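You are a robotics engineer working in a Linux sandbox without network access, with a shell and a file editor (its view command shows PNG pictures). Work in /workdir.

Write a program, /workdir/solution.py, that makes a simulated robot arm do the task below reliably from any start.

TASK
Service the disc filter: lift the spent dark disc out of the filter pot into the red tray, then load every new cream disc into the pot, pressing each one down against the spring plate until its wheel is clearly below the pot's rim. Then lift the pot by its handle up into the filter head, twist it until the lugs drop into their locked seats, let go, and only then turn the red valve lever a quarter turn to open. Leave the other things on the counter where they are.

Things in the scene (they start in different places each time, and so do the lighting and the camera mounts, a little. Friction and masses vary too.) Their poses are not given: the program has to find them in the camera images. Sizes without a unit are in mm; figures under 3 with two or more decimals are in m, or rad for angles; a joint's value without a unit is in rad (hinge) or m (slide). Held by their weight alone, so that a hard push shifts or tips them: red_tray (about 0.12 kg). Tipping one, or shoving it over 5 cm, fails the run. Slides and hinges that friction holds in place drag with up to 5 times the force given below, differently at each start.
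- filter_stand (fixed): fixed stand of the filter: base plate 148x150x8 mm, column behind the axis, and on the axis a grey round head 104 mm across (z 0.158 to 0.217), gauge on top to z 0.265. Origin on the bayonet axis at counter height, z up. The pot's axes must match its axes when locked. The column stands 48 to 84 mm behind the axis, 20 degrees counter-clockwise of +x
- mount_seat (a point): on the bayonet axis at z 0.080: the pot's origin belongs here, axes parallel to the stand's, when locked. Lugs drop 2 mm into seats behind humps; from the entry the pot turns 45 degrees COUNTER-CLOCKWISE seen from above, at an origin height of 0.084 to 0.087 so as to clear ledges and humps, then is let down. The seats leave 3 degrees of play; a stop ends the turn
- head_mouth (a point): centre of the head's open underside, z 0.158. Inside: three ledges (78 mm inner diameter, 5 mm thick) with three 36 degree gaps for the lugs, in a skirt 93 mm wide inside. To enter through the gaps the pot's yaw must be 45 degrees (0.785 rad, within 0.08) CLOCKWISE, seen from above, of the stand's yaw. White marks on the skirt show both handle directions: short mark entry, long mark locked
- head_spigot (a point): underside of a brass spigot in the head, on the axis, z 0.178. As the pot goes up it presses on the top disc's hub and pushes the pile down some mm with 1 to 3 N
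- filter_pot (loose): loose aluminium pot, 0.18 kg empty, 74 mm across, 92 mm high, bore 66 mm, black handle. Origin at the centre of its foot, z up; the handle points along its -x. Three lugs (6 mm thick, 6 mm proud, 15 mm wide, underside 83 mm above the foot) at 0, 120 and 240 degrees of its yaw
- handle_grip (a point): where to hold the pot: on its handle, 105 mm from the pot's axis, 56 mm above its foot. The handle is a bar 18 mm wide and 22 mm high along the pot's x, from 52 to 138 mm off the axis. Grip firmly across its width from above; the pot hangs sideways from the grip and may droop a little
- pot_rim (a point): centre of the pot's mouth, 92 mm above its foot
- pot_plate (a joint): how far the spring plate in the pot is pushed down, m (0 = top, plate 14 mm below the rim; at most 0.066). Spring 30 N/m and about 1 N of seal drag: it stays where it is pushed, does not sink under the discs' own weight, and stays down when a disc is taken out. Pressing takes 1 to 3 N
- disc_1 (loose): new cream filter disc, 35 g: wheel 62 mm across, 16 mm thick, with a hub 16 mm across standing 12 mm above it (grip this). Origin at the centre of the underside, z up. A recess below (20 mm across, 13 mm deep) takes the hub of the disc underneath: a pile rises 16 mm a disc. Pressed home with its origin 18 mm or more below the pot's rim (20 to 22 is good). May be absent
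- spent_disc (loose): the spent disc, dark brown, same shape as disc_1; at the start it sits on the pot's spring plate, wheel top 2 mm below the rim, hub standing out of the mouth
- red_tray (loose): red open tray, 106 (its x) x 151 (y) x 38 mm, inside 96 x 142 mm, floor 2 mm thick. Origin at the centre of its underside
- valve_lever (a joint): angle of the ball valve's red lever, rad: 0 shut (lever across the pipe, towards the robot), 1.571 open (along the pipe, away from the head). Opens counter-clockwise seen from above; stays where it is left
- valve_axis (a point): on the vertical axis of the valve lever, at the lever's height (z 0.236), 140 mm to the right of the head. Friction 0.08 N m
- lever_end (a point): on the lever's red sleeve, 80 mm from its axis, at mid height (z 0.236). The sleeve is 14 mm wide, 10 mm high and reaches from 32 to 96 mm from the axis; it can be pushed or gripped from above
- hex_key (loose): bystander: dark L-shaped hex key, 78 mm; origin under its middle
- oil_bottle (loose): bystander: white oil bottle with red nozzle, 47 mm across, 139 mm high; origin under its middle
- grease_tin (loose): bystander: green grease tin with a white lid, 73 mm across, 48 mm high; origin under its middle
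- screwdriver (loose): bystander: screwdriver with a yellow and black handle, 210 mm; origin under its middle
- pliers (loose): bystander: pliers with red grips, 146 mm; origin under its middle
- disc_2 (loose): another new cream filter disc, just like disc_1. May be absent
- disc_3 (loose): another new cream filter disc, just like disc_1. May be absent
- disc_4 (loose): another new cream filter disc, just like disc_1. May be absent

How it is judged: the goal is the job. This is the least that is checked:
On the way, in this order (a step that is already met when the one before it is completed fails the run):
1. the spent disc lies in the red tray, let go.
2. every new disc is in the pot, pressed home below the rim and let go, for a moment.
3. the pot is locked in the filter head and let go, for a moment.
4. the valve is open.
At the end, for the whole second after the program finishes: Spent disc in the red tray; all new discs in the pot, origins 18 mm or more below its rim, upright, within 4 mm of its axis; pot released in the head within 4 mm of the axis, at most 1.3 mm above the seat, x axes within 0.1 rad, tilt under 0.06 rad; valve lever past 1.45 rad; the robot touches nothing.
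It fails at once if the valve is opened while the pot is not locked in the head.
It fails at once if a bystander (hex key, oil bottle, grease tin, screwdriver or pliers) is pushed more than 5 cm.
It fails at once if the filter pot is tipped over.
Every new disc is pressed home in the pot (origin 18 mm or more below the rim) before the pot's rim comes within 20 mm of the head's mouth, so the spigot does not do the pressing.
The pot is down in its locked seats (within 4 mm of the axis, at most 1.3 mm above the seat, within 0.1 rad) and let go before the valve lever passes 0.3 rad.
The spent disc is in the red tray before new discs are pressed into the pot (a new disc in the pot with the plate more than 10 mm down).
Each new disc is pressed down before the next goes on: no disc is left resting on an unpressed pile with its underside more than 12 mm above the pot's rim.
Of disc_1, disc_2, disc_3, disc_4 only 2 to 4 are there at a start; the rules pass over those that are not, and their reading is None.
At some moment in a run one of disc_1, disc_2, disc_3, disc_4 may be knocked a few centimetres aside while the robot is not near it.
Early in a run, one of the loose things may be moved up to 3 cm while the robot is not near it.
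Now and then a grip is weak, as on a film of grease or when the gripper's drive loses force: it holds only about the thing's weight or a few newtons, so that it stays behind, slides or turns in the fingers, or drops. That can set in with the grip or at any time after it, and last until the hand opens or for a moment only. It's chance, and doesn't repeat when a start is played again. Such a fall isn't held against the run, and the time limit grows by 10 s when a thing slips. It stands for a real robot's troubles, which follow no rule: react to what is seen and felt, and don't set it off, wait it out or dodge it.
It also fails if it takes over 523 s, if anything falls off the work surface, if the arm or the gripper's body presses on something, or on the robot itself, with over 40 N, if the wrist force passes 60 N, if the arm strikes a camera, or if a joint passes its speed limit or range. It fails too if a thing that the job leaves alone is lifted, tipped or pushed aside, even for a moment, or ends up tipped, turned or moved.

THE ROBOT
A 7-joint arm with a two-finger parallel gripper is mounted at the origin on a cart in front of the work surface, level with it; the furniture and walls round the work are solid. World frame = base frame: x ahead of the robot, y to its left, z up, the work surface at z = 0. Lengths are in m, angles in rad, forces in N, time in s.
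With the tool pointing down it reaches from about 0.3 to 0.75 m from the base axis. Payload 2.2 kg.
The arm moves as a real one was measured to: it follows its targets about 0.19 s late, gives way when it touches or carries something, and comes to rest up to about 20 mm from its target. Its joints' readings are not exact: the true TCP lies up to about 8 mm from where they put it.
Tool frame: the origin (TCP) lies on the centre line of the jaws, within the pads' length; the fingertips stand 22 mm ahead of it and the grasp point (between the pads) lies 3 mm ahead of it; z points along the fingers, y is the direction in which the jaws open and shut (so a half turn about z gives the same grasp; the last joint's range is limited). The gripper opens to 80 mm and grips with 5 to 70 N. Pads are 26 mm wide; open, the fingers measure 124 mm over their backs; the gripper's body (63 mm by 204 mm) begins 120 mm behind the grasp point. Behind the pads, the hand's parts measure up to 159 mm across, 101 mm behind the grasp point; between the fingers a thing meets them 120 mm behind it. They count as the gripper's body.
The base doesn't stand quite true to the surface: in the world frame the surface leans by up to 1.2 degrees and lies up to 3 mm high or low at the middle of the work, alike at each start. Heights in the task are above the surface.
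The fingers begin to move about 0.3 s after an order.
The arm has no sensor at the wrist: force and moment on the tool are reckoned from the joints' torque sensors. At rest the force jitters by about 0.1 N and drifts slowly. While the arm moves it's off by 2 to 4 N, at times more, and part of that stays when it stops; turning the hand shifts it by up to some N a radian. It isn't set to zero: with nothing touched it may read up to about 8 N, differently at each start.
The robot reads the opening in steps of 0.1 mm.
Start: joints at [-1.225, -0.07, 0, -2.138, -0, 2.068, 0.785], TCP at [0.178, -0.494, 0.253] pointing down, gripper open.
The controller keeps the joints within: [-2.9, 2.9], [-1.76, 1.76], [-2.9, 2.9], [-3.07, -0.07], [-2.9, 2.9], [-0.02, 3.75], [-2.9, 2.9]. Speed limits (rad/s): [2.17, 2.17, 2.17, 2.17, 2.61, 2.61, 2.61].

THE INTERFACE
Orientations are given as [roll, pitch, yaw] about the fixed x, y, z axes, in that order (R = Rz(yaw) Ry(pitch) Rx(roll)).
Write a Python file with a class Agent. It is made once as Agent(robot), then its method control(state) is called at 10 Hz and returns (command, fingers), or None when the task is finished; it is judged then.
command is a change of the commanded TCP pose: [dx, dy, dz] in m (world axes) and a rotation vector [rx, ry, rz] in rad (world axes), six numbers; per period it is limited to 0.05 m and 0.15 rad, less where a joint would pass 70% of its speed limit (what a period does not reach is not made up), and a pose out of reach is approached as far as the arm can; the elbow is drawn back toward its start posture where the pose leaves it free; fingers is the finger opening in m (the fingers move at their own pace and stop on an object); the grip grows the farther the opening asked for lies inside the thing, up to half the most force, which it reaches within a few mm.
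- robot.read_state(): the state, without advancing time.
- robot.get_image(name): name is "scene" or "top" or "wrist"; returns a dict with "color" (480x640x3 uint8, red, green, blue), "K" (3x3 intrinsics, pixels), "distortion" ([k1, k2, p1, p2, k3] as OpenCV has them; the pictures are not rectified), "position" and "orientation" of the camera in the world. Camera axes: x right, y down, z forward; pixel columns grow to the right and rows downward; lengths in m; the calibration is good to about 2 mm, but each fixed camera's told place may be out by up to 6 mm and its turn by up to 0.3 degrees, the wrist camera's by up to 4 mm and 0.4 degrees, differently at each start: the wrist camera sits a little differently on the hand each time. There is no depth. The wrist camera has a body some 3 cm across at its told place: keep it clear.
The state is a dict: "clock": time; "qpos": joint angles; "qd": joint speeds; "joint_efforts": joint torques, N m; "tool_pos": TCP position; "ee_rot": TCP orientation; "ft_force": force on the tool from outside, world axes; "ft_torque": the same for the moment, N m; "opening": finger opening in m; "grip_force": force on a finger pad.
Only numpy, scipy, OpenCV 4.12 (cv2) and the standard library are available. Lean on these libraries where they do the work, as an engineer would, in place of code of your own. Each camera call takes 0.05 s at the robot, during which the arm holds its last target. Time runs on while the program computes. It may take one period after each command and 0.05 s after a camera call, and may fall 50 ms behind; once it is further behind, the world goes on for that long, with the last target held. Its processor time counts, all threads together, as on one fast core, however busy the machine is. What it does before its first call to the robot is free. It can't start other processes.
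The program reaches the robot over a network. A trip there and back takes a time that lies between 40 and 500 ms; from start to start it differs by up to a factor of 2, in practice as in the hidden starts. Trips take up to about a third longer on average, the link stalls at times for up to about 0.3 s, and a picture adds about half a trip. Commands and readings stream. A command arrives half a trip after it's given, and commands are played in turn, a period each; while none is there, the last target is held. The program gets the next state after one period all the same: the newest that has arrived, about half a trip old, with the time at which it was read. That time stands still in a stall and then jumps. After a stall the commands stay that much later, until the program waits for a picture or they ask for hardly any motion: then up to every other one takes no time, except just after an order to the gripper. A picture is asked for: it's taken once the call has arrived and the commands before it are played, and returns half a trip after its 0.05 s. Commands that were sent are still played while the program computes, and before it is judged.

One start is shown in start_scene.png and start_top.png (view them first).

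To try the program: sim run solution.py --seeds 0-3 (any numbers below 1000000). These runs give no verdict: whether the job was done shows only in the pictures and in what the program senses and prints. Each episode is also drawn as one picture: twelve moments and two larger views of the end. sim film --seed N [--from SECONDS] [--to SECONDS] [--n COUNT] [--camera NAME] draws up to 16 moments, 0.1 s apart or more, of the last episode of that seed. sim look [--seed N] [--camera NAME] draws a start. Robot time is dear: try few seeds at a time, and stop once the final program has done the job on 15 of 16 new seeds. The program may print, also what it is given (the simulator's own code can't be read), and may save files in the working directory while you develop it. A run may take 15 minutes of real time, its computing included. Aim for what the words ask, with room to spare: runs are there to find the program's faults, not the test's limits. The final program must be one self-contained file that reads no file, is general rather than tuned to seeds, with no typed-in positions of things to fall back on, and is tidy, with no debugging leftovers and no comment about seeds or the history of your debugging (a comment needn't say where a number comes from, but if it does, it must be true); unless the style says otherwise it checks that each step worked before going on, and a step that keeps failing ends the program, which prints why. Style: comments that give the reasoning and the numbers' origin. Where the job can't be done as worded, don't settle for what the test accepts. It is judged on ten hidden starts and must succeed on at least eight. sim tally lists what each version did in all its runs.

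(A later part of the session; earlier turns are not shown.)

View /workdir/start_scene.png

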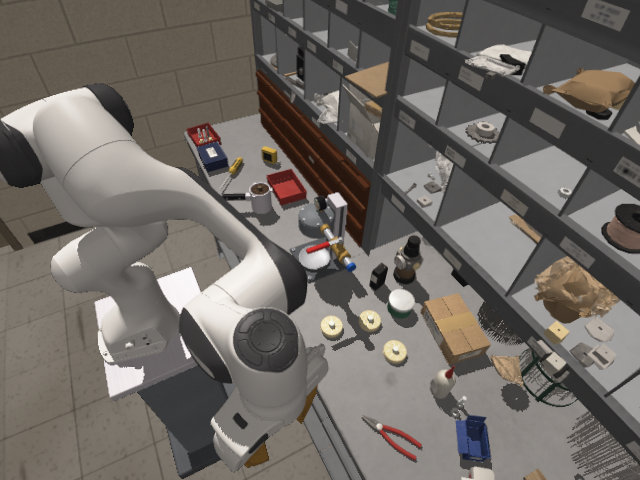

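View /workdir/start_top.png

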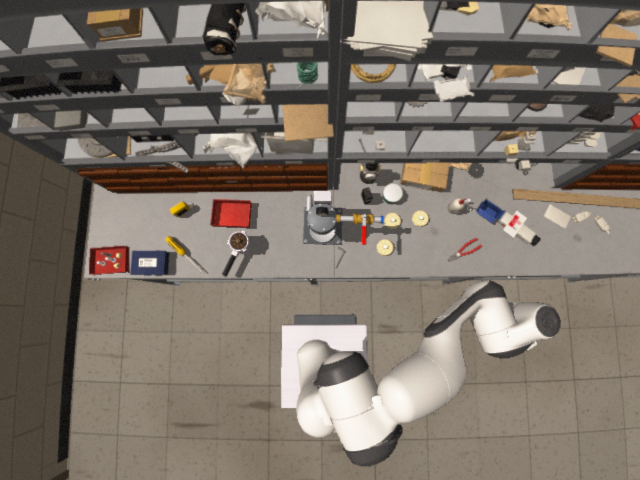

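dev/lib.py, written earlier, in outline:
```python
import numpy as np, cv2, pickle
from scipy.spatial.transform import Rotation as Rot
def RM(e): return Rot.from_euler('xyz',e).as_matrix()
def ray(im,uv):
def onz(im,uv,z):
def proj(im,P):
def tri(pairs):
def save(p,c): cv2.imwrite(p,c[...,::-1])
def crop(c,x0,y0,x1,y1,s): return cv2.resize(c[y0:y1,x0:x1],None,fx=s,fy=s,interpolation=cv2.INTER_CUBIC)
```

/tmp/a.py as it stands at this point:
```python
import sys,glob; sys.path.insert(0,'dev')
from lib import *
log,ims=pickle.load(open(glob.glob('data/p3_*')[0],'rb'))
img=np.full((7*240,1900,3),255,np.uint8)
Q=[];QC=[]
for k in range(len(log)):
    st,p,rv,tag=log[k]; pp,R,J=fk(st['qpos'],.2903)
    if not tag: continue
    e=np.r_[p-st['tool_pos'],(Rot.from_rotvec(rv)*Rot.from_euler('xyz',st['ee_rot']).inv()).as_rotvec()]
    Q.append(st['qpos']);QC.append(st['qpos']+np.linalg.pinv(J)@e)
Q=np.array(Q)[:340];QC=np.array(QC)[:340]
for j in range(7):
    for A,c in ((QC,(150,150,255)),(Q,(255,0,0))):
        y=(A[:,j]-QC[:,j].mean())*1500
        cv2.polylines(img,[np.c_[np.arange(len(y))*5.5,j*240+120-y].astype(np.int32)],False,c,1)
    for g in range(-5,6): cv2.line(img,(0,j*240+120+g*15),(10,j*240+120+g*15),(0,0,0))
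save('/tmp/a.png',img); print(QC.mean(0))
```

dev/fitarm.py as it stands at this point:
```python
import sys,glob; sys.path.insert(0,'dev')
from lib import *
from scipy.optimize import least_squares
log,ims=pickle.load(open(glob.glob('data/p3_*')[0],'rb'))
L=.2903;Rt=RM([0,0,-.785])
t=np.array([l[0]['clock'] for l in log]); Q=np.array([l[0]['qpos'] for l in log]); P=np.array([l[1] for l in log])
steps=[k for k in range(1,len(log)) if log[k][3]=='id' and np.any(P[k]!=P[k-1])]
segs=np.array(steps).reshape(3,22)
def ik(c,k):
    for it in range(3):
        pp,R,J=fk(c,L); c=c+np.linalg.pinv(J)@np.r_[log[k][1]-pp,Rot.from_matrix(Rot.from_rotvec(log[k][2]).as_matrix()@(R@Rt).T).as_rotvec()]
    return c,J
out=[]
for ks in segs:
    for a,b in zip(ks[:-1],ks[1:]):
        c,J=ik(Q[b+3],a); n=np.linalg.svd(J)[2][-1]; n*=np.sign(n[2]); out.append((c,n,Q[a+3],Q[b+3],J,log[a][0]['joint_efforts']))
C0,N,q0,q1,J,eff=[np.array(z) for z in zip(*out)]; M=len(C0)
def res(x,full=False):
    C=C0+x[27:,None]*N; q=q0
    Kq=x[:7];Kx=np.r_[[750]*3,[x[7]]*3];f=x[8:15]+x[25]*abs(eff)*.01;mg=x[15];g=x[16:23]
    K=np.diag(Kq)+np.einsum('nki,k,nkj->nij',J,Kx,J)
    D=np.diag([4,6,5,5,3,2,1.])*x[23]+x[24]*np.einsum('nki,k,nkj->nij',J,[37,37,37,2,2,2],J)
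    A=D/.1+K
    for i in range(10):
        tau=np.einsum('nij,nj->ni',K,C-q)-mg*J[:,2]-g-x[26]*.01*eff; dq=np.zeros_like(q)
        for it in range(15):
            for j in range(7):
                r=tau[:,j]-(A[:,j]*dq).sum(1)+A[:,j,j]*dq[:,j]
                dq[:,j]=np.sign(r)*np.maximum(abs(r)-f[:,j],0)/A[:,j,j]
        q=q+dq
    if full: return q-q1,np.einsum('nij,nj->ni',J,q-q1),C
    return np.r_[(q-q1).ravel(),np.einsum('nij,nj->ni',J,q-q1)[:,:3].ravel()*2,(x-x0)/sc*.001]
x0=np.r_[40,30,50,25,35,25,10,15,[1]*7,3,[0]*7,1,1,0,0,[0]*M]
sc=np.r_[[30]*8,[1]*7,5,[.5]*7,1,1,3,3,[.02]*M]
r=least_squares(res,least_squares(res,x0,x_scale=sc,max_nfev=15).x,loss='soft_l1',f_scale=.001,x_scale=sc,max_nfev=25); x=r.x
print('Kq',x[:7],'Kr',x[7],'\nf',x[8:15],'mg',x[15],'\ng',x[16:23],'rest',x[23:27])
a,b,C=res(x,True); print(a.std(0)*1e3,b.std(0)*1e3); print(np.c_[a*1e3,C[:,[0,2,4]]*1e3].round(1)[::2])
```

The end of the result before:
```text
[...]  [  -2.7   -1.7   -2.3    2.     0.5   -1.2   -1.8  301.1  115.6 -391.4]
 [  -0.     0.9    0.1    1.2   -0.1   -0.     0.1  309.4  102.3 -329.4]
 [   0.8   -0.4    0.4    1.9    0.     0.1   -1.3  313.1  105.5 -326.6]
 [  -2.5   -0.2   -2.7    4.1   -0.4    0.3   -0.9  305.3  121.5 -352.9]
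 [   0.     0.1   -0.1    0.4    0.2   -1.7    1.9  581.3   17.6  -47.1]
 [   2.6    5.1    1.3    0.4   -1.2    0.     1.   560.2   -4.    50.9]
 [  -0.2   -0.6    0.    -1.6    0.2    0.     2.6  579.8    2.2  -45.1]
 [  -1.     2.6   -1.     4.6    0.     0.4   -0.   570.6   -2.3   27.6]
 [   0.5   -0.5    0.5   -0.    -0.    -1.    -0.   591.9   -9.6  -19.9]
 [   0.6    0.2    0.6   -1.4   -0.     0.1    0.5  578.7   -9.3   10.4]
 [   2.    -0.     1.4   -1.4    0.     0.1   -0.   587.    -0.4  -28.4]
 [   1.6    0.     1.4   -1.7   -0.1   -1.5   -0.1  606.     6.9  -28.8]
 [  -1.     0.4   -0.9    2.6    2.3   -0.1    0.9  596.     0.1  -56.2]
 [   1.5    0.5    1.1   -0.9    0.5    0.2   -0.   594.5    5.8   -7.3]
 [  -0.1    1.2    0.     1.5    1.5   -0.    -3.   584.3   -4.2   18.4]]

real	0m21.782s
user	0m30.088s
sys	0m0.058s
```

```bash
cd /workdir; python3 - <<'E'
s=open('dev/fitarm.py').read()
s=s.replace("C0,N,q0,q1,J,eff=","""W=[1]*len(out)
for f in ('data/p1.pkl','data/p2_-19.pkl'):
    log,ims=pickle.load(open(f,'rb')); Q=np.array([l[0]['qpos'] for l in log]); P=np.array([l[1] for l in log])
    ks=[k for k in range(2,len(log)) if log[k][3][:2] in('ra','d0') and np.any(P[k]!=P[k-1]) and np.all(P[k-1]==P[k-2])]
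    for a,b in zip(ks[:-1],ks[1:]):
        c,J=ik(Q[b+3],b-1); n=np.linalg.svd(J)[2][-1]; n*=np.sign(n[2]); out.append((c,n,Q[a+3],Q[b+3],J,log[a][0]['joint_efforts'])); W.append(2)
W=np.array(W)[:,None]
C0,N,q0,q1,J,eff=""")
s=s.replace("[750]*3","[400]*3").replace("np.r_[(q-q1).ravel(),np.einsum('nij,nj->ni',J,q-q1)[:,:3].ravel()*2","np.r_[((q-q1)*W).ravel(),(np.einsum('nij,nj->ni',J,q-q1)[:,:3]*W).ravel()*2")
s=s.replace("[1]*7,3,","[.6]*7,3,").replace("sc=np.r_[[30]*8","sc=np.r_[[12]*8").replace("-x[26]*.01*eff","").replace("[::2])","[63:])").replace("range(10)","range(16)")
open('dev/fitarm.py','w').write(s)
E
time python3 dev/fitarm.py
```

```text
Kq [188.3454  52.5356 200.5396  47.5504  93.6929  73.6046   8.8774] Kr 8.352809167808992 
f [1.1662 0.5414 1.1174 0.7511 1.9962 1.5073 0.2478] mg 3.7329245623817773 
g [-0.1238 -0.9343  1.1053  0.7406 -0.0027  0.3102 -0.0124] rest [2.1783 0.5653 1.9946 0.    ]
[2.1624 1.3254 1.5696 2.1668 1.7501 1.064  1.3835] [1.3026 1.4799 1.0681 1.5827 2.1309 3.3225]
[[   1.4    1.1    0.4    1.8   -0.8    0.     0.4  540.8   46.7  -12.4]
 [   1.2    0.     0.5   -1.    -1.4   -0.1    0.7  571.9   26.5   -6.1]
 [   1.5    0.4    0.6   -1.7   -2.4    0.     0.1  591.    19.2   -3.8]
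 [   0.3    0.     0.3    1.2   -0.2   -2.1   -0.   590.3    7.7   -1.8]
 [   0.     0.9    0.     1.7   -1.7   -0.     0.   600.6   14.9   -3.8]
 [  -0.    -0.     0.    -0.    -0.    -0.    -0.   599.7   -1.9    0.5]
 [   0.7    0.     0.9   -2.1   -0.    -0.    -1.1  585.6   -5.7    1.2]
 [   0.6   -0.     0.6   -0.     0.1    0.    -0.   593.5    4.4   -1. ]
 [   0.4   -0.4    0.5   -3.5    0.3   -0.     0.1  593.6    4.3   -0.9]
 [   0.4    0.4    0.4    0.5    0.     0.    -0.   593.6    4.2   -1. ]
 [   0.3    0.8    0.3    0.9    0.     1.4    0.   593.7    4.2   -1.1]
 [   0.     1.3   -0.2    3.4   -1.4    0.9    0.3 -569.1   43.9   43.8]
 [  -0.8   -1.1   -2.    -4.7   -0.2   -0.2    0.3 -574.7   -9.1    3. ]
 [  -1.6   -0.5   -0.9   -4.1    0.    -1.3   -0.2 -611.8  -31.7  -51.1]]

real	0m48.894s
user	0m59.295s
sys	0m0.099s
```

```bash
cd /workdir; cat > /tmp/a.py <<'E'
import sys,glob; sys.path.insert(0,'dev')
from lib import *
log,ims=pickle.load(open('data/p1.pkl','rb'))
l2,i2=pickle.load(open(glob.glob('data/p3_*')[0],'rb'))
save('/tmp/a.png',np.vstack([np.hstack([crop(ims[10][1]['color'],180,270,340,400,6),crop(ims[4][1]['color'],470,10,630,140,6)]),np.hstack([i2[0][1]['color'],i2[4][1]['color'],i2[8][1]['color']])]))
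# corners
out=[]
for f in sorted(glob.glob('data/s_*.pkl')):
    st,d=pickle.load(open(f,'rb')); w=d['wrist']; c=w['color'].astype('f4')
    o=(c[...,0]-c[...,2])/(c[...,0]+c[...,2]+1); m=(o>.45).astype('u1'); m[:260]=0
    cs=sorted(cv2.findContours(m,0,1)[0],key=cv2.contourArea)[-2:]; cs.sort(key=lambda c:c[:,0,0].mean())
    P=[]
    for k in cs:
        a=cv2.approxPolyDP(k,1.5,True)[:,0]; P.append(a)
    print(st['opening'],[p[p[:,1]<360].tolist() for p in P])
print(P)
E
python3 /tmp/a.py
```

View /tmp/a.png

```text
0.080478 [[[222, 298], [217, 293], [208, 295], [203, 301], [200, 299], [198, 303], [194, 302], [189, 308], [186, 307], [181, 312], [178, 312], [178, 319], [175, 317], [170, 319], [170, 316], [159, 327], [157, 324], [156, 327], [151, 324], [154, 327], [153, 329], [151, 327], [151, 329], [148, 328], [148, 326], [145, 330], [144, 328], [145, 330], [142, 333], [145, 335], [140, 339], [137, 337], [141, 335], [138, 336], [136, 334], [135, 338], [133, 336], [134, 339], [123, 340], [123, 342], [126, 341], [127, 343], [125, 345], [120, 343], [114, 347], [117, 345], [121, 348], [116, 352], [115, 349], [109, 350], [229, 357], [224, 354], [226, 351], [230, 355], [231, 351], [235, 349], [232, 350], [232, 347], [224, 342], [226, 339], [228, 340], [225, 339], [224, 345], [218, 341], [222, 341], [222, 339], [218, 339], [222, 334], [218, 333], [220, 335], [218, 337], [212, 331], [216, 331], [213, 328], [214, 326], [217, 327], [215, 326], [216, 324], [213, 323], [216, 322], [217, 318], [218, 320], [218, 318], [214, 318], [217, 316], [216, 311], [218, 310], [213, 310], [203, 301], [214, 294], [218, 299], [216, 301], [218, 299], [221, 302]], [[460, 292], [461, 294], [456, 297], [455, 301], [458, 303], [456, 304], [458, 309], [464, 306], [466, 308], [465, 311], [463, 310], [463, 317], [465, 317], [467, 323], [465, 325], [465, 321], [463, 319], [461, 321], [465, 321], [464, 328], [470, 328], [463, 331], [467, 332], [465, 334], [461, 331], [462, 341], [457, 344], [458, 346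], [461, 342], [462, 346], [461, 342], [463, 341], [467, 345], [464, 346], [464, 349], [460, 348], [457, 352], [462, 349], [464, 352], [462, 355], [461, 352], [457, 355], [454, 351], [457, 349], [455, 348], [454, 352], [457, 356], [447, 356], [445, 358], [451, 359], [458, 357], [566, 343], [564, 344], [557, 338], [553, 338], [547, 332], [540, 331], [539, 328], [534, 327], [532, 324], [525, 324], [523, 322], [525, 321], [520, 320], [518, 317], [515, 318], [510, 313], [507, 314], [505, 310], [497, 310], [497, 307], [491, 306], [488, 307], [486, 312], [483, 309], [484, 302], [480, 299], [478, 302], [473, 301], [471, 305], [466, 307], [464, 305], [467, 303], [462, 305], [460, 301], [465, 294], [466, 297], [468, 296]]]
0.080478 [[[230, 282], [168, 310], [125, 334], [233, 339]], [[430, 282], [425, 338], [530, 331], [487, 308]]]
0.080478 [[[235, 286], [234, 288], [231, 287], [233, 285], [220, 290], [219, 293], [211, 294], [166, 317], [123, 343], [238, 340], [237, 317], [234, 312], [237, 311], [234, 305], [236, 301], [233, 303], [229, 300], [232, 296], [236, 297], [233, 292]], [[440, 292], [447, 298], [445, 305], [451, 303], [452, 300], [453, 303], [456, 303], [449, 305], [454, 305], [454, 309], [451, 310], [449, 307], [449, 310], [443, 311], [445, 312], [448, 309], [455, 314], [452, 316], [446, 315], [450, 322], [449, 325], [446, 321], [443, 323], [440, 320], [442, 321], [441, 328], [445, 327], [445, 334], [442, 335], [439, 332], [442, 330], [437, 329], [436, 331], [434, 329], [435, 324], [435, 328], [433, 329], [433, 326], [431, 330], [434, 330], [431, 334], [434, 331], [435, 333], [430, 338], [435, 333], [438, 337], [435, 338], [436, 342], [435, 340], [440, 336], [443, 340], [442, 344], [447, 347], [442, 350], [441, 346], [443, 347], [441, 346], [441, 351], [438, 352], [436, 350], [440, 340], [436, 346], [437, 348], [434, 348], [436, 349], [435, 351], [438, 352], [440, 357], [439, 354], [441, 352], [442, 356], [445, 353], [447, 355], [443, 358], [541, 335], [538, 334], [537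, 336], [536, 332], [515, 321], [513, 322], [502, 314], [491, 309], [486, 312], [484, 309], [487, 307], [485, 308], [485, 306], [471, 299], [463, 302], [461, 300], [465, 296], [463, 298], [462, 295], [446, 289], [450, 296], [450, 294], [453, 294], [452, 297], [454, 298], [450, 300], [450, 298], [448, 299], [443, 294], [444, 292]]]
0.080478 [[[236, 272], [198, 287], [127, 324], [239, 327]], [[434, 272], [430, 328], [550, 325], [510, 304], [467, 284]]]
0.080478 [[[238, 285], [202, 301], [131, 341], [240, 342]], [[434, 285], [430, 342], [533, 333], [494, 312]]]
0.080478 [[[218, 283], [204, 290], [202, 289], [201, 292], [197, 292], [187, 299], [176, 302], [170, 308], [168, 307], [169, 305], [166, 306], [165, 311], [161, 310], [158, 315], [156, 313], [152, 317], [148, 317], [146, 321], [145, 319], [141, 321], [144, 323], [142, 327], [140, 324], [134, 330], [133, 327], [133, 331], [139, 331], [141, 334], [138, 340], [133, 333], [129, 332], [130, 329], [127, 332], [129, 332], [128, 337], [125, 337], [124, 334], [117, 343], [111, 344], [113, 345], [111, 348], [107, 345], [109, 347], [104, 349], [96, 359], [89, 357], [206, 358], [205, 354], [209, 355], [213, 347], [210, 345], [210, 351], [205, 344], [207, 345], [205, 346], [207, 347], [206, 350], [198, 343], [202, 350], [200, 352], [197, 350], [197, 347], [197, 349], [194, 348], [196, 343], [192, 341], [199, 340], [200, 343], [202, 342], [196, 336], [199, 333], [197, 329], [200, 327], [202, 331], [206, 328], [204, 329], [203, 327], [205, 326], [202, 328], [200, 326], [202, 322], [205, 324], [202, 322], [206, 313], [204, 312], [209, 309], [210, 305], [207, 301], [213, 301], [209, 297], [211, 295], [213, 298], [211, 295], [214, 295], [214, 291], [217, 290]], [[427, 282], [429, 283], [426, 286], [429, 287], [431, 294], [440, 307], [440, 310], [437, 311], [443, 312], [440, 313], [439, 318], [434, 316], [440, 319], [437, 320], [438, 323], [434, 319], [437, 323], [434, 325], [436, 327], [435, 325], [437, 324], [439, 327], [446, 323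], [447, 326], [444, 335], [444, 327], [442, 331], [438, 329], [437, 334], [432, 330], [436, 330], [434, 328], [432, 330], [436, 334], [434, 338], [429, 336], [428, 338], [426, 335], [430, 329], [425, 334], [422, 333], [424, 335], [421, 336], [424, 337], [425, 334], [429, 339], [427, 343], [430, 344], [426, 345], [429, 345], [431, 348], [429, 350], [428, 348], [426, 349], [430, 351], [429, 355], [431, 352], [433, 353], [430, 357], [569, 354], [525, 328], [485, 307]]]
0.080478 [[[231, 279], [204, 289], [181, 302], [165, 308], [162, 312], [125, 331], [234, 335]], [[433, 279], [428, 335], [578, 351], [511, 313], [465, 291]]]
0.080478 [[[235, 282], [166, 315], [122, 341], [238, 339]], [[436, 282], [432, 338], [575, 350], [512, 315], [470, 295]]]
0.080478 [[[236, 286], [214, 294], [167, 318], [121, 346], [238, 342]], [[433, 286], [431, 307], [433, 308], [430, 315], [429, 341], [529, 332], [463, 298]]]
0.080478 [[[228, 283], [200, 294], [127, 334], [231, 340]], [[423, 283], [424, 295], [420, 337], [549, 345], [513, 324], [454, 294], [426, 282]]]
0.080478 [[[227, 283], [166, 311], [122, 336], [230, 340]], [[426, 283], [425, 294], [427, 294], [428, 298], [426, 300], [425, 298], [425, 310], [422, 321], [422, 334], [424, 335], [421, 337], [531, 334], [487, 310]]]
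0.080478 [[[236, 286], [234, 285], [164, 321], [119, 349], [238, 343]], [[434, 285], [430, 340], [534, 331], [468, 298], [436, 284]]]
0.080478 [[[238, 282], [230, 283], [222, 289], [219, 288], [207, 296], [205, 295], [181, 307], [172, 314], [168, 314], [161, 320], [125, 340], [241, 336], [239, 301], [236, 300], [239, 297]], [[439, 281], [440, 285], [438, 286], [440, 288], [437, 291], [439, 294], [436, 300], [437, 310], [435, 314], [434, 337], [543, 330], [504, 309]]]
0.080478 [[[231, 282], [224, 283], [169, 309], [138, 329], [124, 334], [234, 337], [231, 313]], [[430, 281], [426, 336], [563, 346], [508, 315], [496, 311], [488, 305], [460, 292]]]
0.080478 [[[233, 281], [226, 282], [166, 311], [122, 337], [236, 336]], [[433, 280], [429, 337], [559, 341], [506, 312]]]
0.080478 [[[234, 276], [206, 289], [204, 288], [170, 305], [136, 326], [129, 328], [228, 357], [227, 355], [232, 345], [231, 341], [233, 340], [231, 341], [228, 336], [230, 334], [234, 335], [236, 330], [229, 334], [228, 332], [225, 333], [224, 329], [227, 330], [227, 327], [231, 329], [225, 325], [223, 330], [220, 322], [217, 322], [220, 320], [219, 318], [216, 318], [220, 316], [223, 319], [228, 314], [222, 310], [224, 308], [221, 310], [220, 307], [227, 294], [224, 290], [229, 292], [227, 289], [233, 288], [233, 286], [230, 289], [228, 288]], [[432, 276], [439, 288], [437, 290], [441, 289], [440, 295], [442, 292], [446, 295], [443, 297], [447, 302], [443, 301], [446, 305], [448, 303], [449, 306], [447, 308], [449, 310], [447, 313], [445, 308], [439, 306], [441, 308], [440, 316], [437, 318], [436, 314], [438, 312], [436, 312], [436, 319], [439, 317], [438, 320], [440, 322], [438, 322], [441, 324], [435, 324], [436, 322], [432, 322], [431, 318], [429, 318], [430, 322], [438, 326], [434, 327], [433, 325], [431, 328], [428, 326], [430, 324], [428, 326], [431, 330], [428, 331], [432, 332], [431, 339], [437, 342], [434, 343], [438, 348], [437, 351], [443, 354], [440, 357], [564, 339], [503, 306], [501, 307],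 [484, 297], [479, 297], [470, 291], [469, 293], [467, 289], [459, 288], [448, 281], [442, 281], [441, 278], [437, 279], [435, 277], [434, 279]]]
[array([[234, 276],
       [206, 289],
       [204, 288],
       [170, 305],
       [136, 326],
       [129, 328],
       [ 72, 368],
       [ 63, 372],
       [ 51, 373],
       [ 38, 379],
       [ 34, 384],
       [ 35, 396],
       [  0, 424],
       [  0, 479],
       [181, 479],
       [182, 477],
       [179, 476],
       [185, 474],
       [186, 478],
       [183, 470],
       [187, 471],
       [189, 468],
       [188, 463],
       [191, 462],
       [188, 459],
       [190, 456],
       [191, 458],
       [193, 456],
       [192, 452],
       [194, 452],
       [193, 450],
       [196, 447],
       [193, 442],
       [198, 443],
       [199, 440],
       [195, 441],
       [196, 438],
       [192, 441],
       [188, 437],
       [190, 435],
       [198, 437],
       [196, 435],
       [198, 432],
       [201, 433],
       [200, 437],
       [202, 433],
       [199, 430],
       [197, 432],
       [195, 430],
       [197, 427],
       [201, 430],
       [202, 428],
       [199, 427],
       [206, 420],
       [207, 412],
       [211, 407],
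       [208, 406],
       [211, 404],
       [207, 402],
       [213, 400],
       [209, 399],
       [213, 397],
       [213, 392],
       [210, 390],
       [214, 388],
       [216, 391],
       [215, 386],
       [217, 386],
       [217, 382],
       [213, 381],
       [215, 379],
       [219, 381],
       [220, 379],
       [217, 377],
       [221, 376],
       [219, 372],
       [225, 367],
       [227, 361],
       [225, 360],
       [228, 357],
       [227, 355],
       [232, 345],
       [231, 341],
       [233, 340],
       [231, 341],
       [228, 336],
       [230, 334],
       [234, 335],
       [236, 330],
       [229, 334],
       [228, 332],
       [225, 333],
       [224, 329],
       [227, 330],
       [227, 327],
       [231, 329],
       [225, 325],
       [223, 330],
       [220, 322],
       [217, 322],
       [220, 320],
       [219, 318],
       [216, 318],
       [220, 316],
       [223, 319],
       [228, 314],
       [222, 310],
       [224, 308],
       [221, 310],
       [220, 307],
       [227, 294],
       [224, 290],
       [229, 292],
       [227, 289],
       [233, 288],
       [233, 286],
       [230, 289],
       [228, 288]], dtype=int32), array([[432, 276],
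       [439, 288],
       [437, 290],
       [441, 289],
       [440, 295],
       [442, 292],
       [446, 295],
       [443, 297],
       [447, 302],
       [443, 301],
       [446, 305],
       [448, 303],
       [449, 306],
       [447, 308],
       [449, 310],
       [447, 313],
       [445, 308],
       [439, 306],
       [441, 308],
       [440, 316],
       [437, 318],
       [436, 314],
       [438, 312],
       [436, 312],
       [436, 319],
       [439, 317],
       [438, 320],
       [440, 322],
       [438, 322],
       [441, 324],
       [435, 324],
       [436, 322],
       [432, 322],
       [431, 318],
       [429, 318],
       [430, 322],
       [438, 326],
       [434, 327],
       [433, 325],
       [431, 328],
       [428, 326],
       [430, 324],
       [428, 326],
       [431, 330],
       [428, 331],
       [432, 332],
       [431, 339],
       [437, 342],
       [434, 343],
       [438, 348],
       [437, 351],
       [443, 354],
       [440, 357],
       [446, 366],
       [446, 371],
       [452, 371],
       [450, 375],
       [447, 374],
       [449, 377],
       [453, 376],
       [454, 379],
       [451, 379],
       [451, 381],
       [454, 382],
       [455, 390],
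       [460, 392],
       [457, 394],
       [460, 401],
       [464, 400],
       [466, 403],
       [463, 406],
       [467, 409],
       [464, 410],
       [467, 411],
       [470, 423],
       [474, 424],
       [472, 427],
       [477, 434],
       [477, 438],
       [496, 479],
       [639, 479],
       [639, 375],
       [628, 370],
       [609, 367],
       [564, 339],
       [503, 306],
       [501, 307],
       [484, 297],
       [479, 297],
       [470, 291],
       [469, 293],
       [467, 289],
       [459, 288],
       [448, 281],
       [442, 281],
       [441, 278],
       [437, 279],
       [435, 277],
       [434, 279]], dtype=int32)]
```

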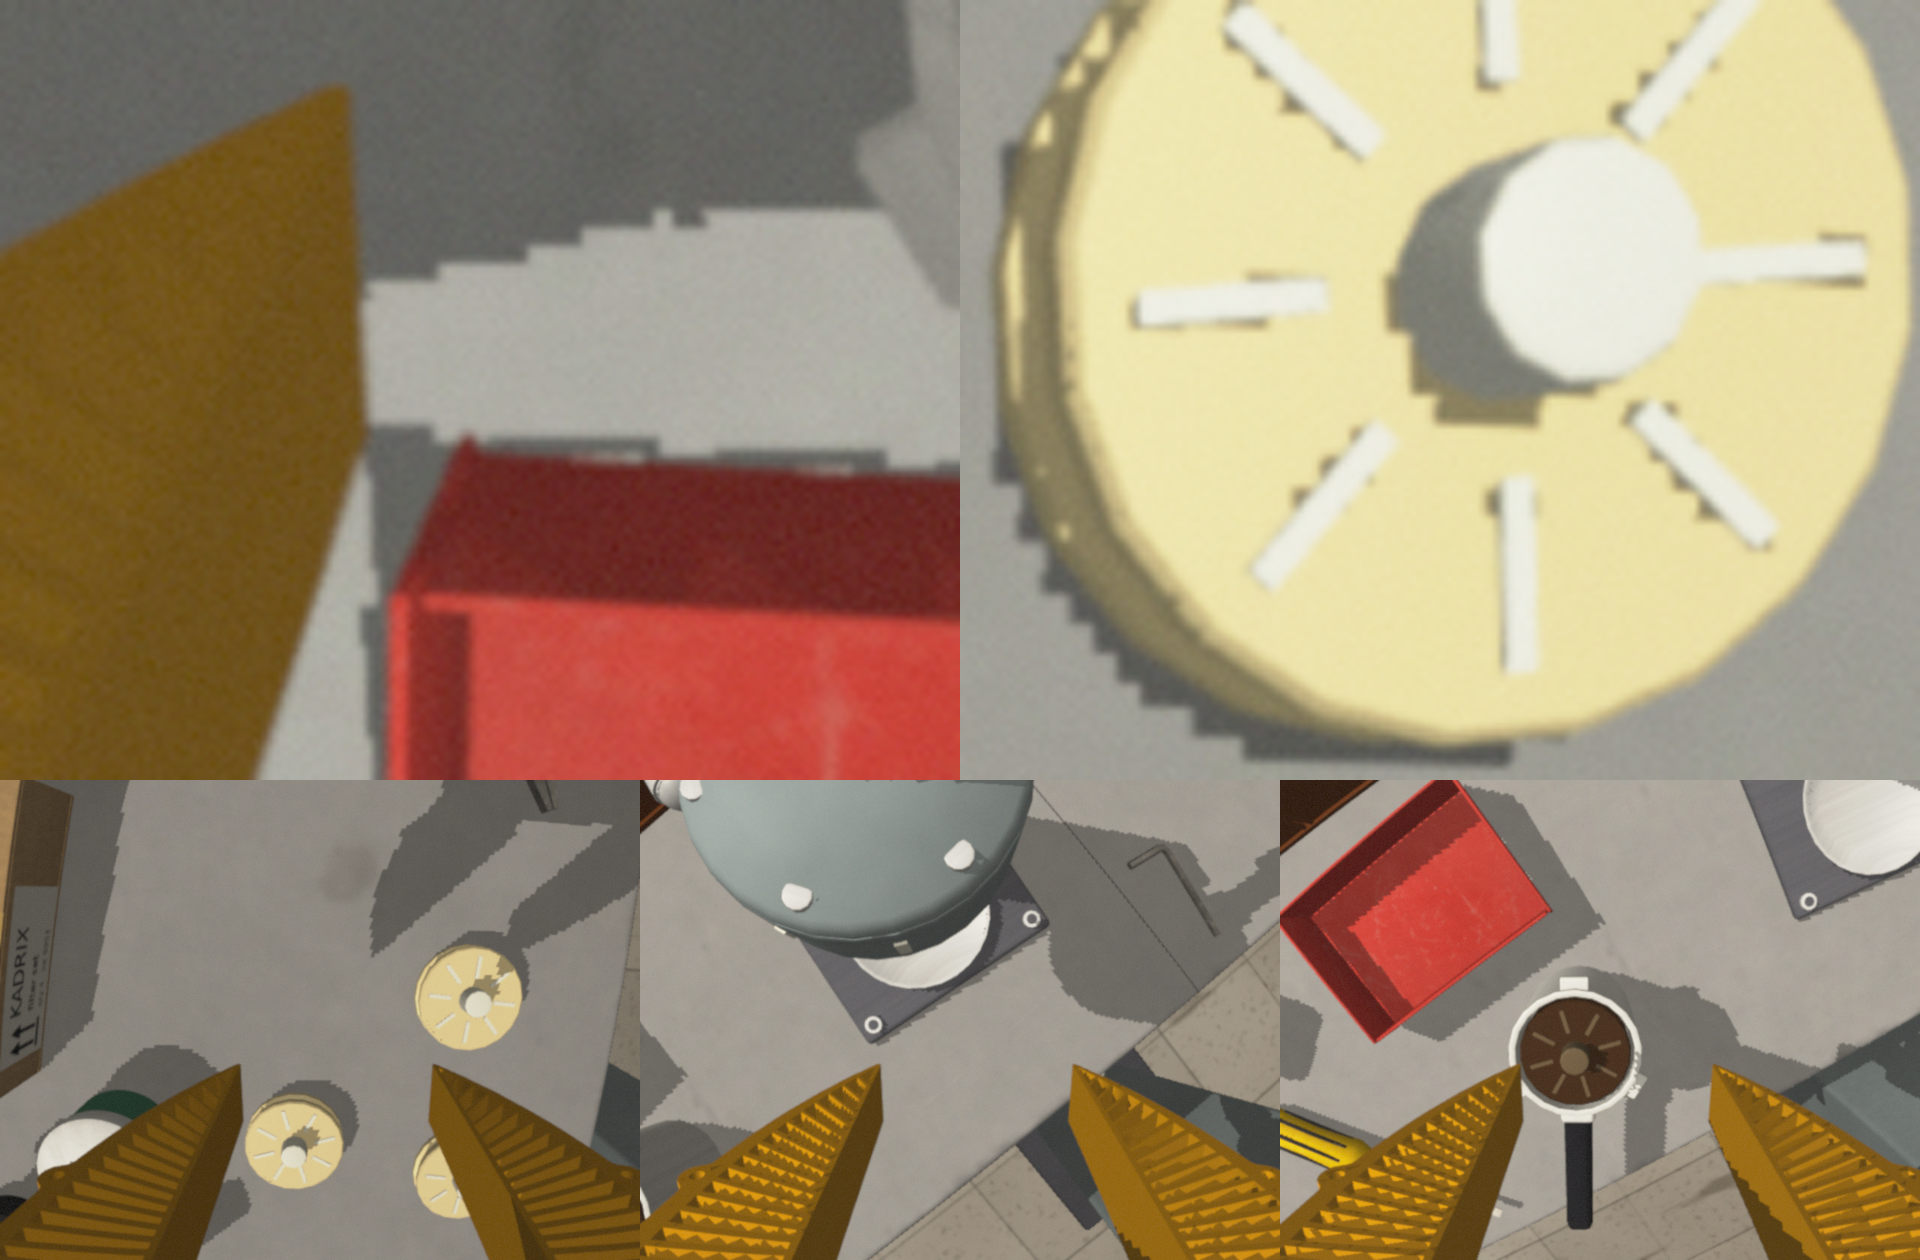

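```bash
cd /workdir; cat > /tmp/a.py <<'E'
import sys,glob; sys.path.insert(0,'dev')
from lib import *
from scipy.ndimage import map_coordinates as mc
def lines(w):
    c=w['color'].astype('f4'); g=cv2.GaussianBlur(c,(0,0),1.)
    o=(g[...,0]-g[...,2])/(g[...,0]+g[...,2]+1); m=(o>.36).astype('u1'); m[:262]=0
    cs=sorted(cv2.findContours(m,0,1)[0],key=cv2.contourArea)[-2:]; cs.sort(key=lambda c:c[:,0,0].mean())
    f=cv2.GaussianBlur(c[...,2]-.15*c[...,0],(0,0),.8); out=[]
    for k,s in zip(cs,(1,-1)):
        k=k[:,0]; A=k[np.argmin(k[:,1]-.5*s*k[:,0])].astype(float)
        B=A+[3.5*s,56]; L=[]
        for p,q in ((A+[-8*s,3.5],A+[-55*s,26]),(A+[0,4],B-[0,4]),(B+[-2*s,6],B+[-35*s,115])):
            for it in range(2):
                P=np.linspace(p,q,30); t=(q-p)/np.linalg.norm(q-p); n=np.array([-t[1],t[0]]); d=np.arange(-5,5.01,.1)
                S=P[:,None]+d[:,None]*n; v=abs(np.gradient(mc(f,[S[...,1],S[...,0]],order=3),axis=1)); E=P+d[v.argmax(1)][:,None]*n
                l=cv2.fitLine(E.astype('f4'),cv2.DIST_HUBER,.3,.01,.01).ravel()
                p=l[2:]+l[:2]*((p-l[2:])@l[:2]); q=l[2:]+l[:2]*((q-l[2:])@l[:2])
            L.append((p,q))
        X=lambda a,b:(lambda h:h[:2]/h[2])(np.cross(np.cross([*a[0],1],[*a[1],1]),np.cross([*b[0],1],[*b[1],1])))
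        out+= [X(L[0],L[1]),X(L[1],L[2]),L[0][1],L[2][1]]
    return np.array(out)
A=[]
for f in sorted(glob.glob('data/s_*.pkl')):
    st,d=pickle.load(open(f,'rb')); w=d['wrist']; R=RM(st['ee_rot'])
    uv=lines(w); r=ray(w,uv)@R; o=R.T@(w['position']-st['tool_pos'])
    z=lambda i,z:(o+r[i]*(z-o[2])/r[i,2])*1e3
    a=np.r_[z(0,.022)[:2],z(4,.022)[:2],z(1,.022)[:2],z(5,.022)[:2],z(2,.022)[:2],z(6,.022)[:2],z(3,.022)[:2],z(7,.022)[:2]]; A.append(a); print(a.round(1),round(a[3]-a[1],2),round(a[7]-a[5],2),round(a[0]-a[4],2),round(a[2]-a[6],2))
print(np.mean(A,0),np.std(A,0))
log,ims=pickle.load(open('data/p1.pkl','rb'))
for i in (0,2,3,5,6,9):
    _,w,st=ims[i]; R=RM(log[0][0]['ee_rot']); w0=dict(ims[0][1]); uv=lines(w); r=ray(w0,uv)@R; o=R.T@(w0['position']-log[0][0]['tool_pos'])
    print(st['opening'],np.r_[z(0,.022)[:2],z(4,.022)[:2],z(1,.022)[:2],z(5,.022)[:2]].round(2))
E
python3 /tmp/a.py
```

```text
[ 13.8 -38.   13.5  43.6 -13.6 -38.  -12.5  43.7  -0.2 -64.8   0.8  70.8 -76.4 -60.5 -74.8  72.7] 81.62 81.68 27.39 26.0
[ 12.5 -40.9  12.   40.8 -14.6 -41.1 -14.8  40.7  -0.2 -66.6  -0.5  66.6 -75.4 -64.9 -75.3  68.1] 81.73 81.76 27.07 26.77
[ 11.9 -38.9  11.7  42.5 -15.5 -39.   -6.2  42.5  -1.5 -64.4  -0.5  68.5 -77.3 -60.9 -78.4  64.4] 81.44 81.52 27.39 17.9
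[ 17.2 -38.2  16.7  42.4  -9.6 -38.4  -3.3  42.3   5.  -63.8   5.3  68.1 -69.6 -61.  -70.3  66.6] 80.58 80.69 26.74 20.03
[ 11.1 -37.9  10.8  42.9 -16.  -38.  -15.9  42.9  -2.  -63.1  -1.9  68.8 -77.5 -60.1 -76.4  71.2] 80.78 80.9 27.13 26.73
[ 13.  -43.9  12.9  38.5 -14.5 -44.  -14.4  38.4   0.5 -69.9   0.8  64.4 -75.  -69.2 -74.   65.5] 82.39 82.36 27.46 27.26
[ 14.  -40.6  13.8  41.9 -13.3 -40.6 -12.   41.8   1.5 -65.7   1.8  67.9 -73.7 -63.6 -73.   69.4] 82.52 82.41 27.27 25.77
[ 12.2 -39.1  12.3  43.4 -15.2 -39.  -14.   43.6  -0.5 -64.1   0.2  69.7 -76.4 -61.  -74.6  72. ] 82.53 82.67 27.35 26.31
[ 11.1 -38.8  10.6  42.4 -16.  -38.9 -14.3  42.3  -1.9 -63.8  -2.   68.1 -77.9 -61.3 -77.7  69. ] 81.14 81.15 27.11 24.92
[ 11.9 -42.1  12.1  38.6 -14.6 -41.8 -14.   38.6  -0.8 -67.   -0.2  63.9 -76.  -65.6 -74.7  65. ] 80.69 80.42 26.43 26.09
[ 11.7 -42.5  12.   38.9 -15.7 -42.6 -15.2  39.1  -1.1 -67.8  -0.6  64.8 -76.  -66.4 -75.3  66.1] 81.41 81.72 27.38 27.17
[ 11.  -38.7  11.1  42.9 -16.8 -38.9 -14.2  43.   -2.3 -63.9  -1.1  68.8 -77.9 -60.1 -76.2  70.3] 81.64 81.95 27.74 25.22
[ 13.4 -37.7  13.   44.2 -14.  -37.6 -12.6  44.4   0.3 -63.1   0.7  70.6 -75.3 -59.5 -74.4  72.2] 81.92 82.04 27.35 25.58
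[ 12.8 -40.9  13.   41.  -14.5 -40.9 -12.1  41.    0.2 -66.3   1.   66.7 -75.3 -64.5 -74.4  67.6] 81.86 81.84 27.27 25.08
[ 13.2 -39.9  13.   42.1 -14.3 -40.   -7.9  42.1   0.6 -65.    1.3  67.9 -74.9 -62.5 -75.8  64.4] 82.02 82.1 27.43 20.94
[ 15.4 -39.   15.6  40.8 -11.5 -39.   -3.7  41.    2.5 -64.6   3.5  67.4 -72.2 -61.8 -73.2  64.3] 79.78 80.0 26.95 19.29
[ 12.875  -39.8287  12.7509  41.6744 -14.3418 -39.8692 -11.6897  41.7063   0.0042 -65.2487   0.5336  67.6852 -75.4262 -62.683  -74.9095  68.0489] [1.6081 1.7852 1.5788 1.7297 1.7343 1.7601 3.9619 1.7559 1.8019 1.821  1.8363 1.9609 2.1017 2.6684 1.8346 2.9148]
0.079968 [ 10.84 -38.61  11.06  42.64 -16.11 -38.53 -14.47  42.72]
0.029988 [ 11.54 -12.92  11.43  17.27 -25.81 -13.34 -16.6   17.45]
0.079968 [ 11.12 -38.53  11.12  42.64 -16.4  -38.51 -12.4   42.64]
0.079968 [ 11.13 -38.59   4.81  20.26 -16.38 -38.57 -31.74  22.75]
0.079968 [ 11.01 -38.71  11.08  42.65 -16.22 -38.49 -13.33  42.69]
Traceback (most recent call last):
  File "/tmp/a.py", line 32, in <module>
    print(st['opening'],np.r_[z(0,.022)[:2],z(4,.022)[:2],z(1,.022)[:2],z(5,.022)[:2]].round(2))
                                            ~^^^^^^^^
  File "/tmp/a.py", line 26, in <lambda>
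    z=lambda i,z:(o+r[i]*(z-o[2])/r[i,2])*1e3
                    ~^^^
IndexError: index 4 is out of bounds for axis 0 with size 4
```

```bash
cd /workdir; cat > /tmp/a.py <<'E'
import sys,glob; sys.path.insert(0,'dev')
from lib import *
T=[]
for f in sorted(glob.glob('data/s_*.pkl')):
    st,d=pickle.load(open(f,'rb'))
    xs=np.arange(.74,.33,-.002); ys=np.arange(.6,-.6,-.002)
    X,Y=np.meshgrid(xs,ys,indexing='ij')
    uv=proj(d['top'],np.c_[X.ravel(),Y.ravel(),0*X.ravel()+.016]).reshape(*X.shape,2).astype('f4')
    I=cv2.remap(d['top']['color'].astype('f4'),uv[...,0],uv[...,1],cv2.INTER_LINEAR)
    med=np.median(I[30:190].reshape(-1,3),0); n=I/med+1e-3
    y=(n[...,1]-n[...,2])/n[...,1]; rg=n[...,0]/n[...,1]
    m=(y>.04)&(y<.45)&(rg<1.15)&(rg>.88)&(n[...,1]>.6)
    r=np.hypot(*np.mgrid[-22:23,-22:23])*2; k=((r>10)&(r<27))/((r>10)&(r<27)).sum()-((r>37)&(r<44))/((r>37)&(r<44)).sum()
    s=cv2.filter2D(m.astype('f4'),-1,k); o=[]
    for i in range(6):
        _,v,_,(u,w)=cv2.minMaxLoc(s); cv2.circle(s,(u,w),22,0,-1); o.append('%.2f(%.2f %.2f %.2f)'%(v,*[np.median(a[w-10:w+11,u-10:u+11]) for a in (y,rg,n[...,1])]))
    print(med,*o)
    dark=(n.max(2)<.33); red=(n[...,0]>1.9*n[...,1])&(n[...,0]>.7); blue=n[...,2]>1.7*n[...,0]
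    V=I*.5; V[m]=(255,255,0); V[dark]=(0,255,0); V[red]=(255,0,0); V[blue]=(0,0,255); T.append(V.astype('u1'))
T+= [T[0]*0]*2
save('/tmp/a.png',np.vstack([np.hstack(T[i:i+3]) for i in range(0,18,3)]))
st,d=pickle.load(open('data/p0.pkl','rb')); t,s=d['top'],d['scene']
print('shelf',tri([(t,(345,158)),(s,(389,172))]),tri([(t,(332,138)),(s,(380,99))]), tri([(t,(327,194)),(s,(369,250))]))
E
python3 /tmp/a.py
```

View /tmp/a.png

```text
[179.8672 169.3203 157.0947] 0.95(0.08 0.94 1.41) 0.88(0.06 0.94 1.41) 0.67(0.06 1.02 0.94) 0.29(0.48 1.16 0.95) 0.26(0.40 1.13 1.05) 0.21(0.75 1.16 0.91)
[205.7305 184.625  159.3906] 0.95(0.10 0.89 1.29) 0.94(0.09 0.89 1.28) 0.92(0.07 0.89 1.28) 0.74(0.05 0.89 1.29) 0.70(0.07 1.01 0.93) 0.64(nan nan nan)
[174.5664 161.1641 148.4023] 1.00(0.17 0.98 1.45) 1.00(0.17 0.98 1.46) 1.00(0.17 0.98 1.46) 1.00(0.19 0.99 1.43) 0.74(0.06 1.01 0.92) 0.32(0.03 1.00 0.89)
[198.1172 181.0547 162.0396] 0.86(0.07 0.91 1.29) 0.70(0.04 0.91 1.28) 0.63(0.06 1.02 0.95) 0.44(nan nan nan) 0.23(0.43 1.06 1.01) 0.23(0.79 1.09 0.92)
[153.7617 144.79   136.0625] 1.00(0.21 1.02 1.52) 1.00(0.22 1.02 1.51) 1.00(0.21 1.02 1.52) 0.76(0.06 1.02 0.95) 0.25(0.41 1.20 0.97) 0.25(0.46 1.22 0.99)
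[200.1445 187.5    173.2461] 0.65(0.06 1.01 0.93) 0.62(nan nan nan) 0.26(0.32 1.05 1.03) 0.26(0.01 0.95 1.18) 0.25(0.00 0.95 1.20) 0.25(0.61 1.08 0.91)
[177.2383 169.6987 161.6016] 0.98(0.10 0.96 1.41) 0.97(0.07 0.96 1.42) 0.87(0.05 0.96 1.41) 0.65(0.06 1.03 0.94) 0.26(0.48 1.14 1.02) 0.24(0.38 1.09 1.11)
[162.8438 154.832  149.5957] 0.99(0.08 0.97 1.35) 0.98(0.08 0.97 1.36) 0.93(0.06 0.97 1.36) 0.87(0.05 0.97 1.36) 0.71(0.06 1.02 0.90) 0.25(0.39 1.17 0.96)
[168.4004 157.7031 144.834 ] 1.00(0.19 1.00 1.45) 1.00(0.19 1.00 1.45) 0.78(0.06 1.01 1.02) 0.24(0.36 1.18 0.98) 0.23(0.01 1.00 0.87) 0.23(0.58 1.24 0.99)
[172.9648 158.1758 144.6211] 1.00(0.15 0.97 1.49) 1.00(0.15 0.97 1.49) 0.99(0.17 0.98 1.46) 0.99(0.17 0.98 1.46) 0.80(0.06 1.01 0.83) 0.27(0.58 1.16 0.95)
[162.875  149.918  131.1641] 1.00(0.21 0.99 1.52) 1.00(0.21 0.99 1.50) 1.00(0.21 0.99 1.51) 1.00(0.21 0.99 1.51) 0.76(0.07 1.02 0.80) 0.28(0.38 1.20 1.00)
[164.8242 155.7129 144.8848] 1.00(0.20 1.01 1.44) 1.00(0.20 1.01 1.43) 1.00(0.19 1.01 1.44) 1.00(0.19 1.01 1.46) 0.80(0.06 1.02 0.93) 0.29(0.51 1.21 1.01)
[162.8516 156.0586 147.1938] 1.00(0.17 1.01 1.47) 1.00(0.17 1.01 1.49) 0.76(0.06 1.02 0.85) 0.33(0.43 1.18 1.02) 0.29(0.41 1.19 1.03) 0.26(0.01 1.00 0.84)
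[159.0391 150.8643 141.9453] 1.00(0.14 0.95 1.45) 1.00(0.16 0.95 1.45) 1.00(0.17 0.95 1.45) 0.99(0.17 0.95 1.45) 0.64(0.06 1.02 0.96) 0.29(0.46 1.14 1.07)
[169.8193 160.25   153.1592] 1.00(0.18 1.00 1.45) 1.00(0.15 0.99 1.48) 1.00(0.17 0.99 1.45) 0.72(0.06 1.02 0.86) 0.22(0.66 1.19 0.91) 0.20(0.03 1.01 0.85)
[196.0664 185.2383 171.1562] 0.91(0.08 0.94 1.28) 0.90(0.06 0.94 1.28) 0.84(0.06 0.94 1.28) 0.78(0.05 0.94 1.28) 0.66(0.06 1.02 0.96) 0.43(0.41 1.15 1.04)
shelf [ 0.6994 -0.0714  0.3141] [ 0.6793 -0.0235  0.5105] [ 0.6963 -0.0225 -0.0653]
numpy/_core/fromnumeric.py:3860: RuntimeWarning: Mean of empty slice.
  return _methods._mean(a, axis=axis, dtype=dtype,
numpy/_core/_methods.py:144: RuntimeWarning: invalid value encountered in divide
  ret = ret.dtype.type(ret / rcount)
```

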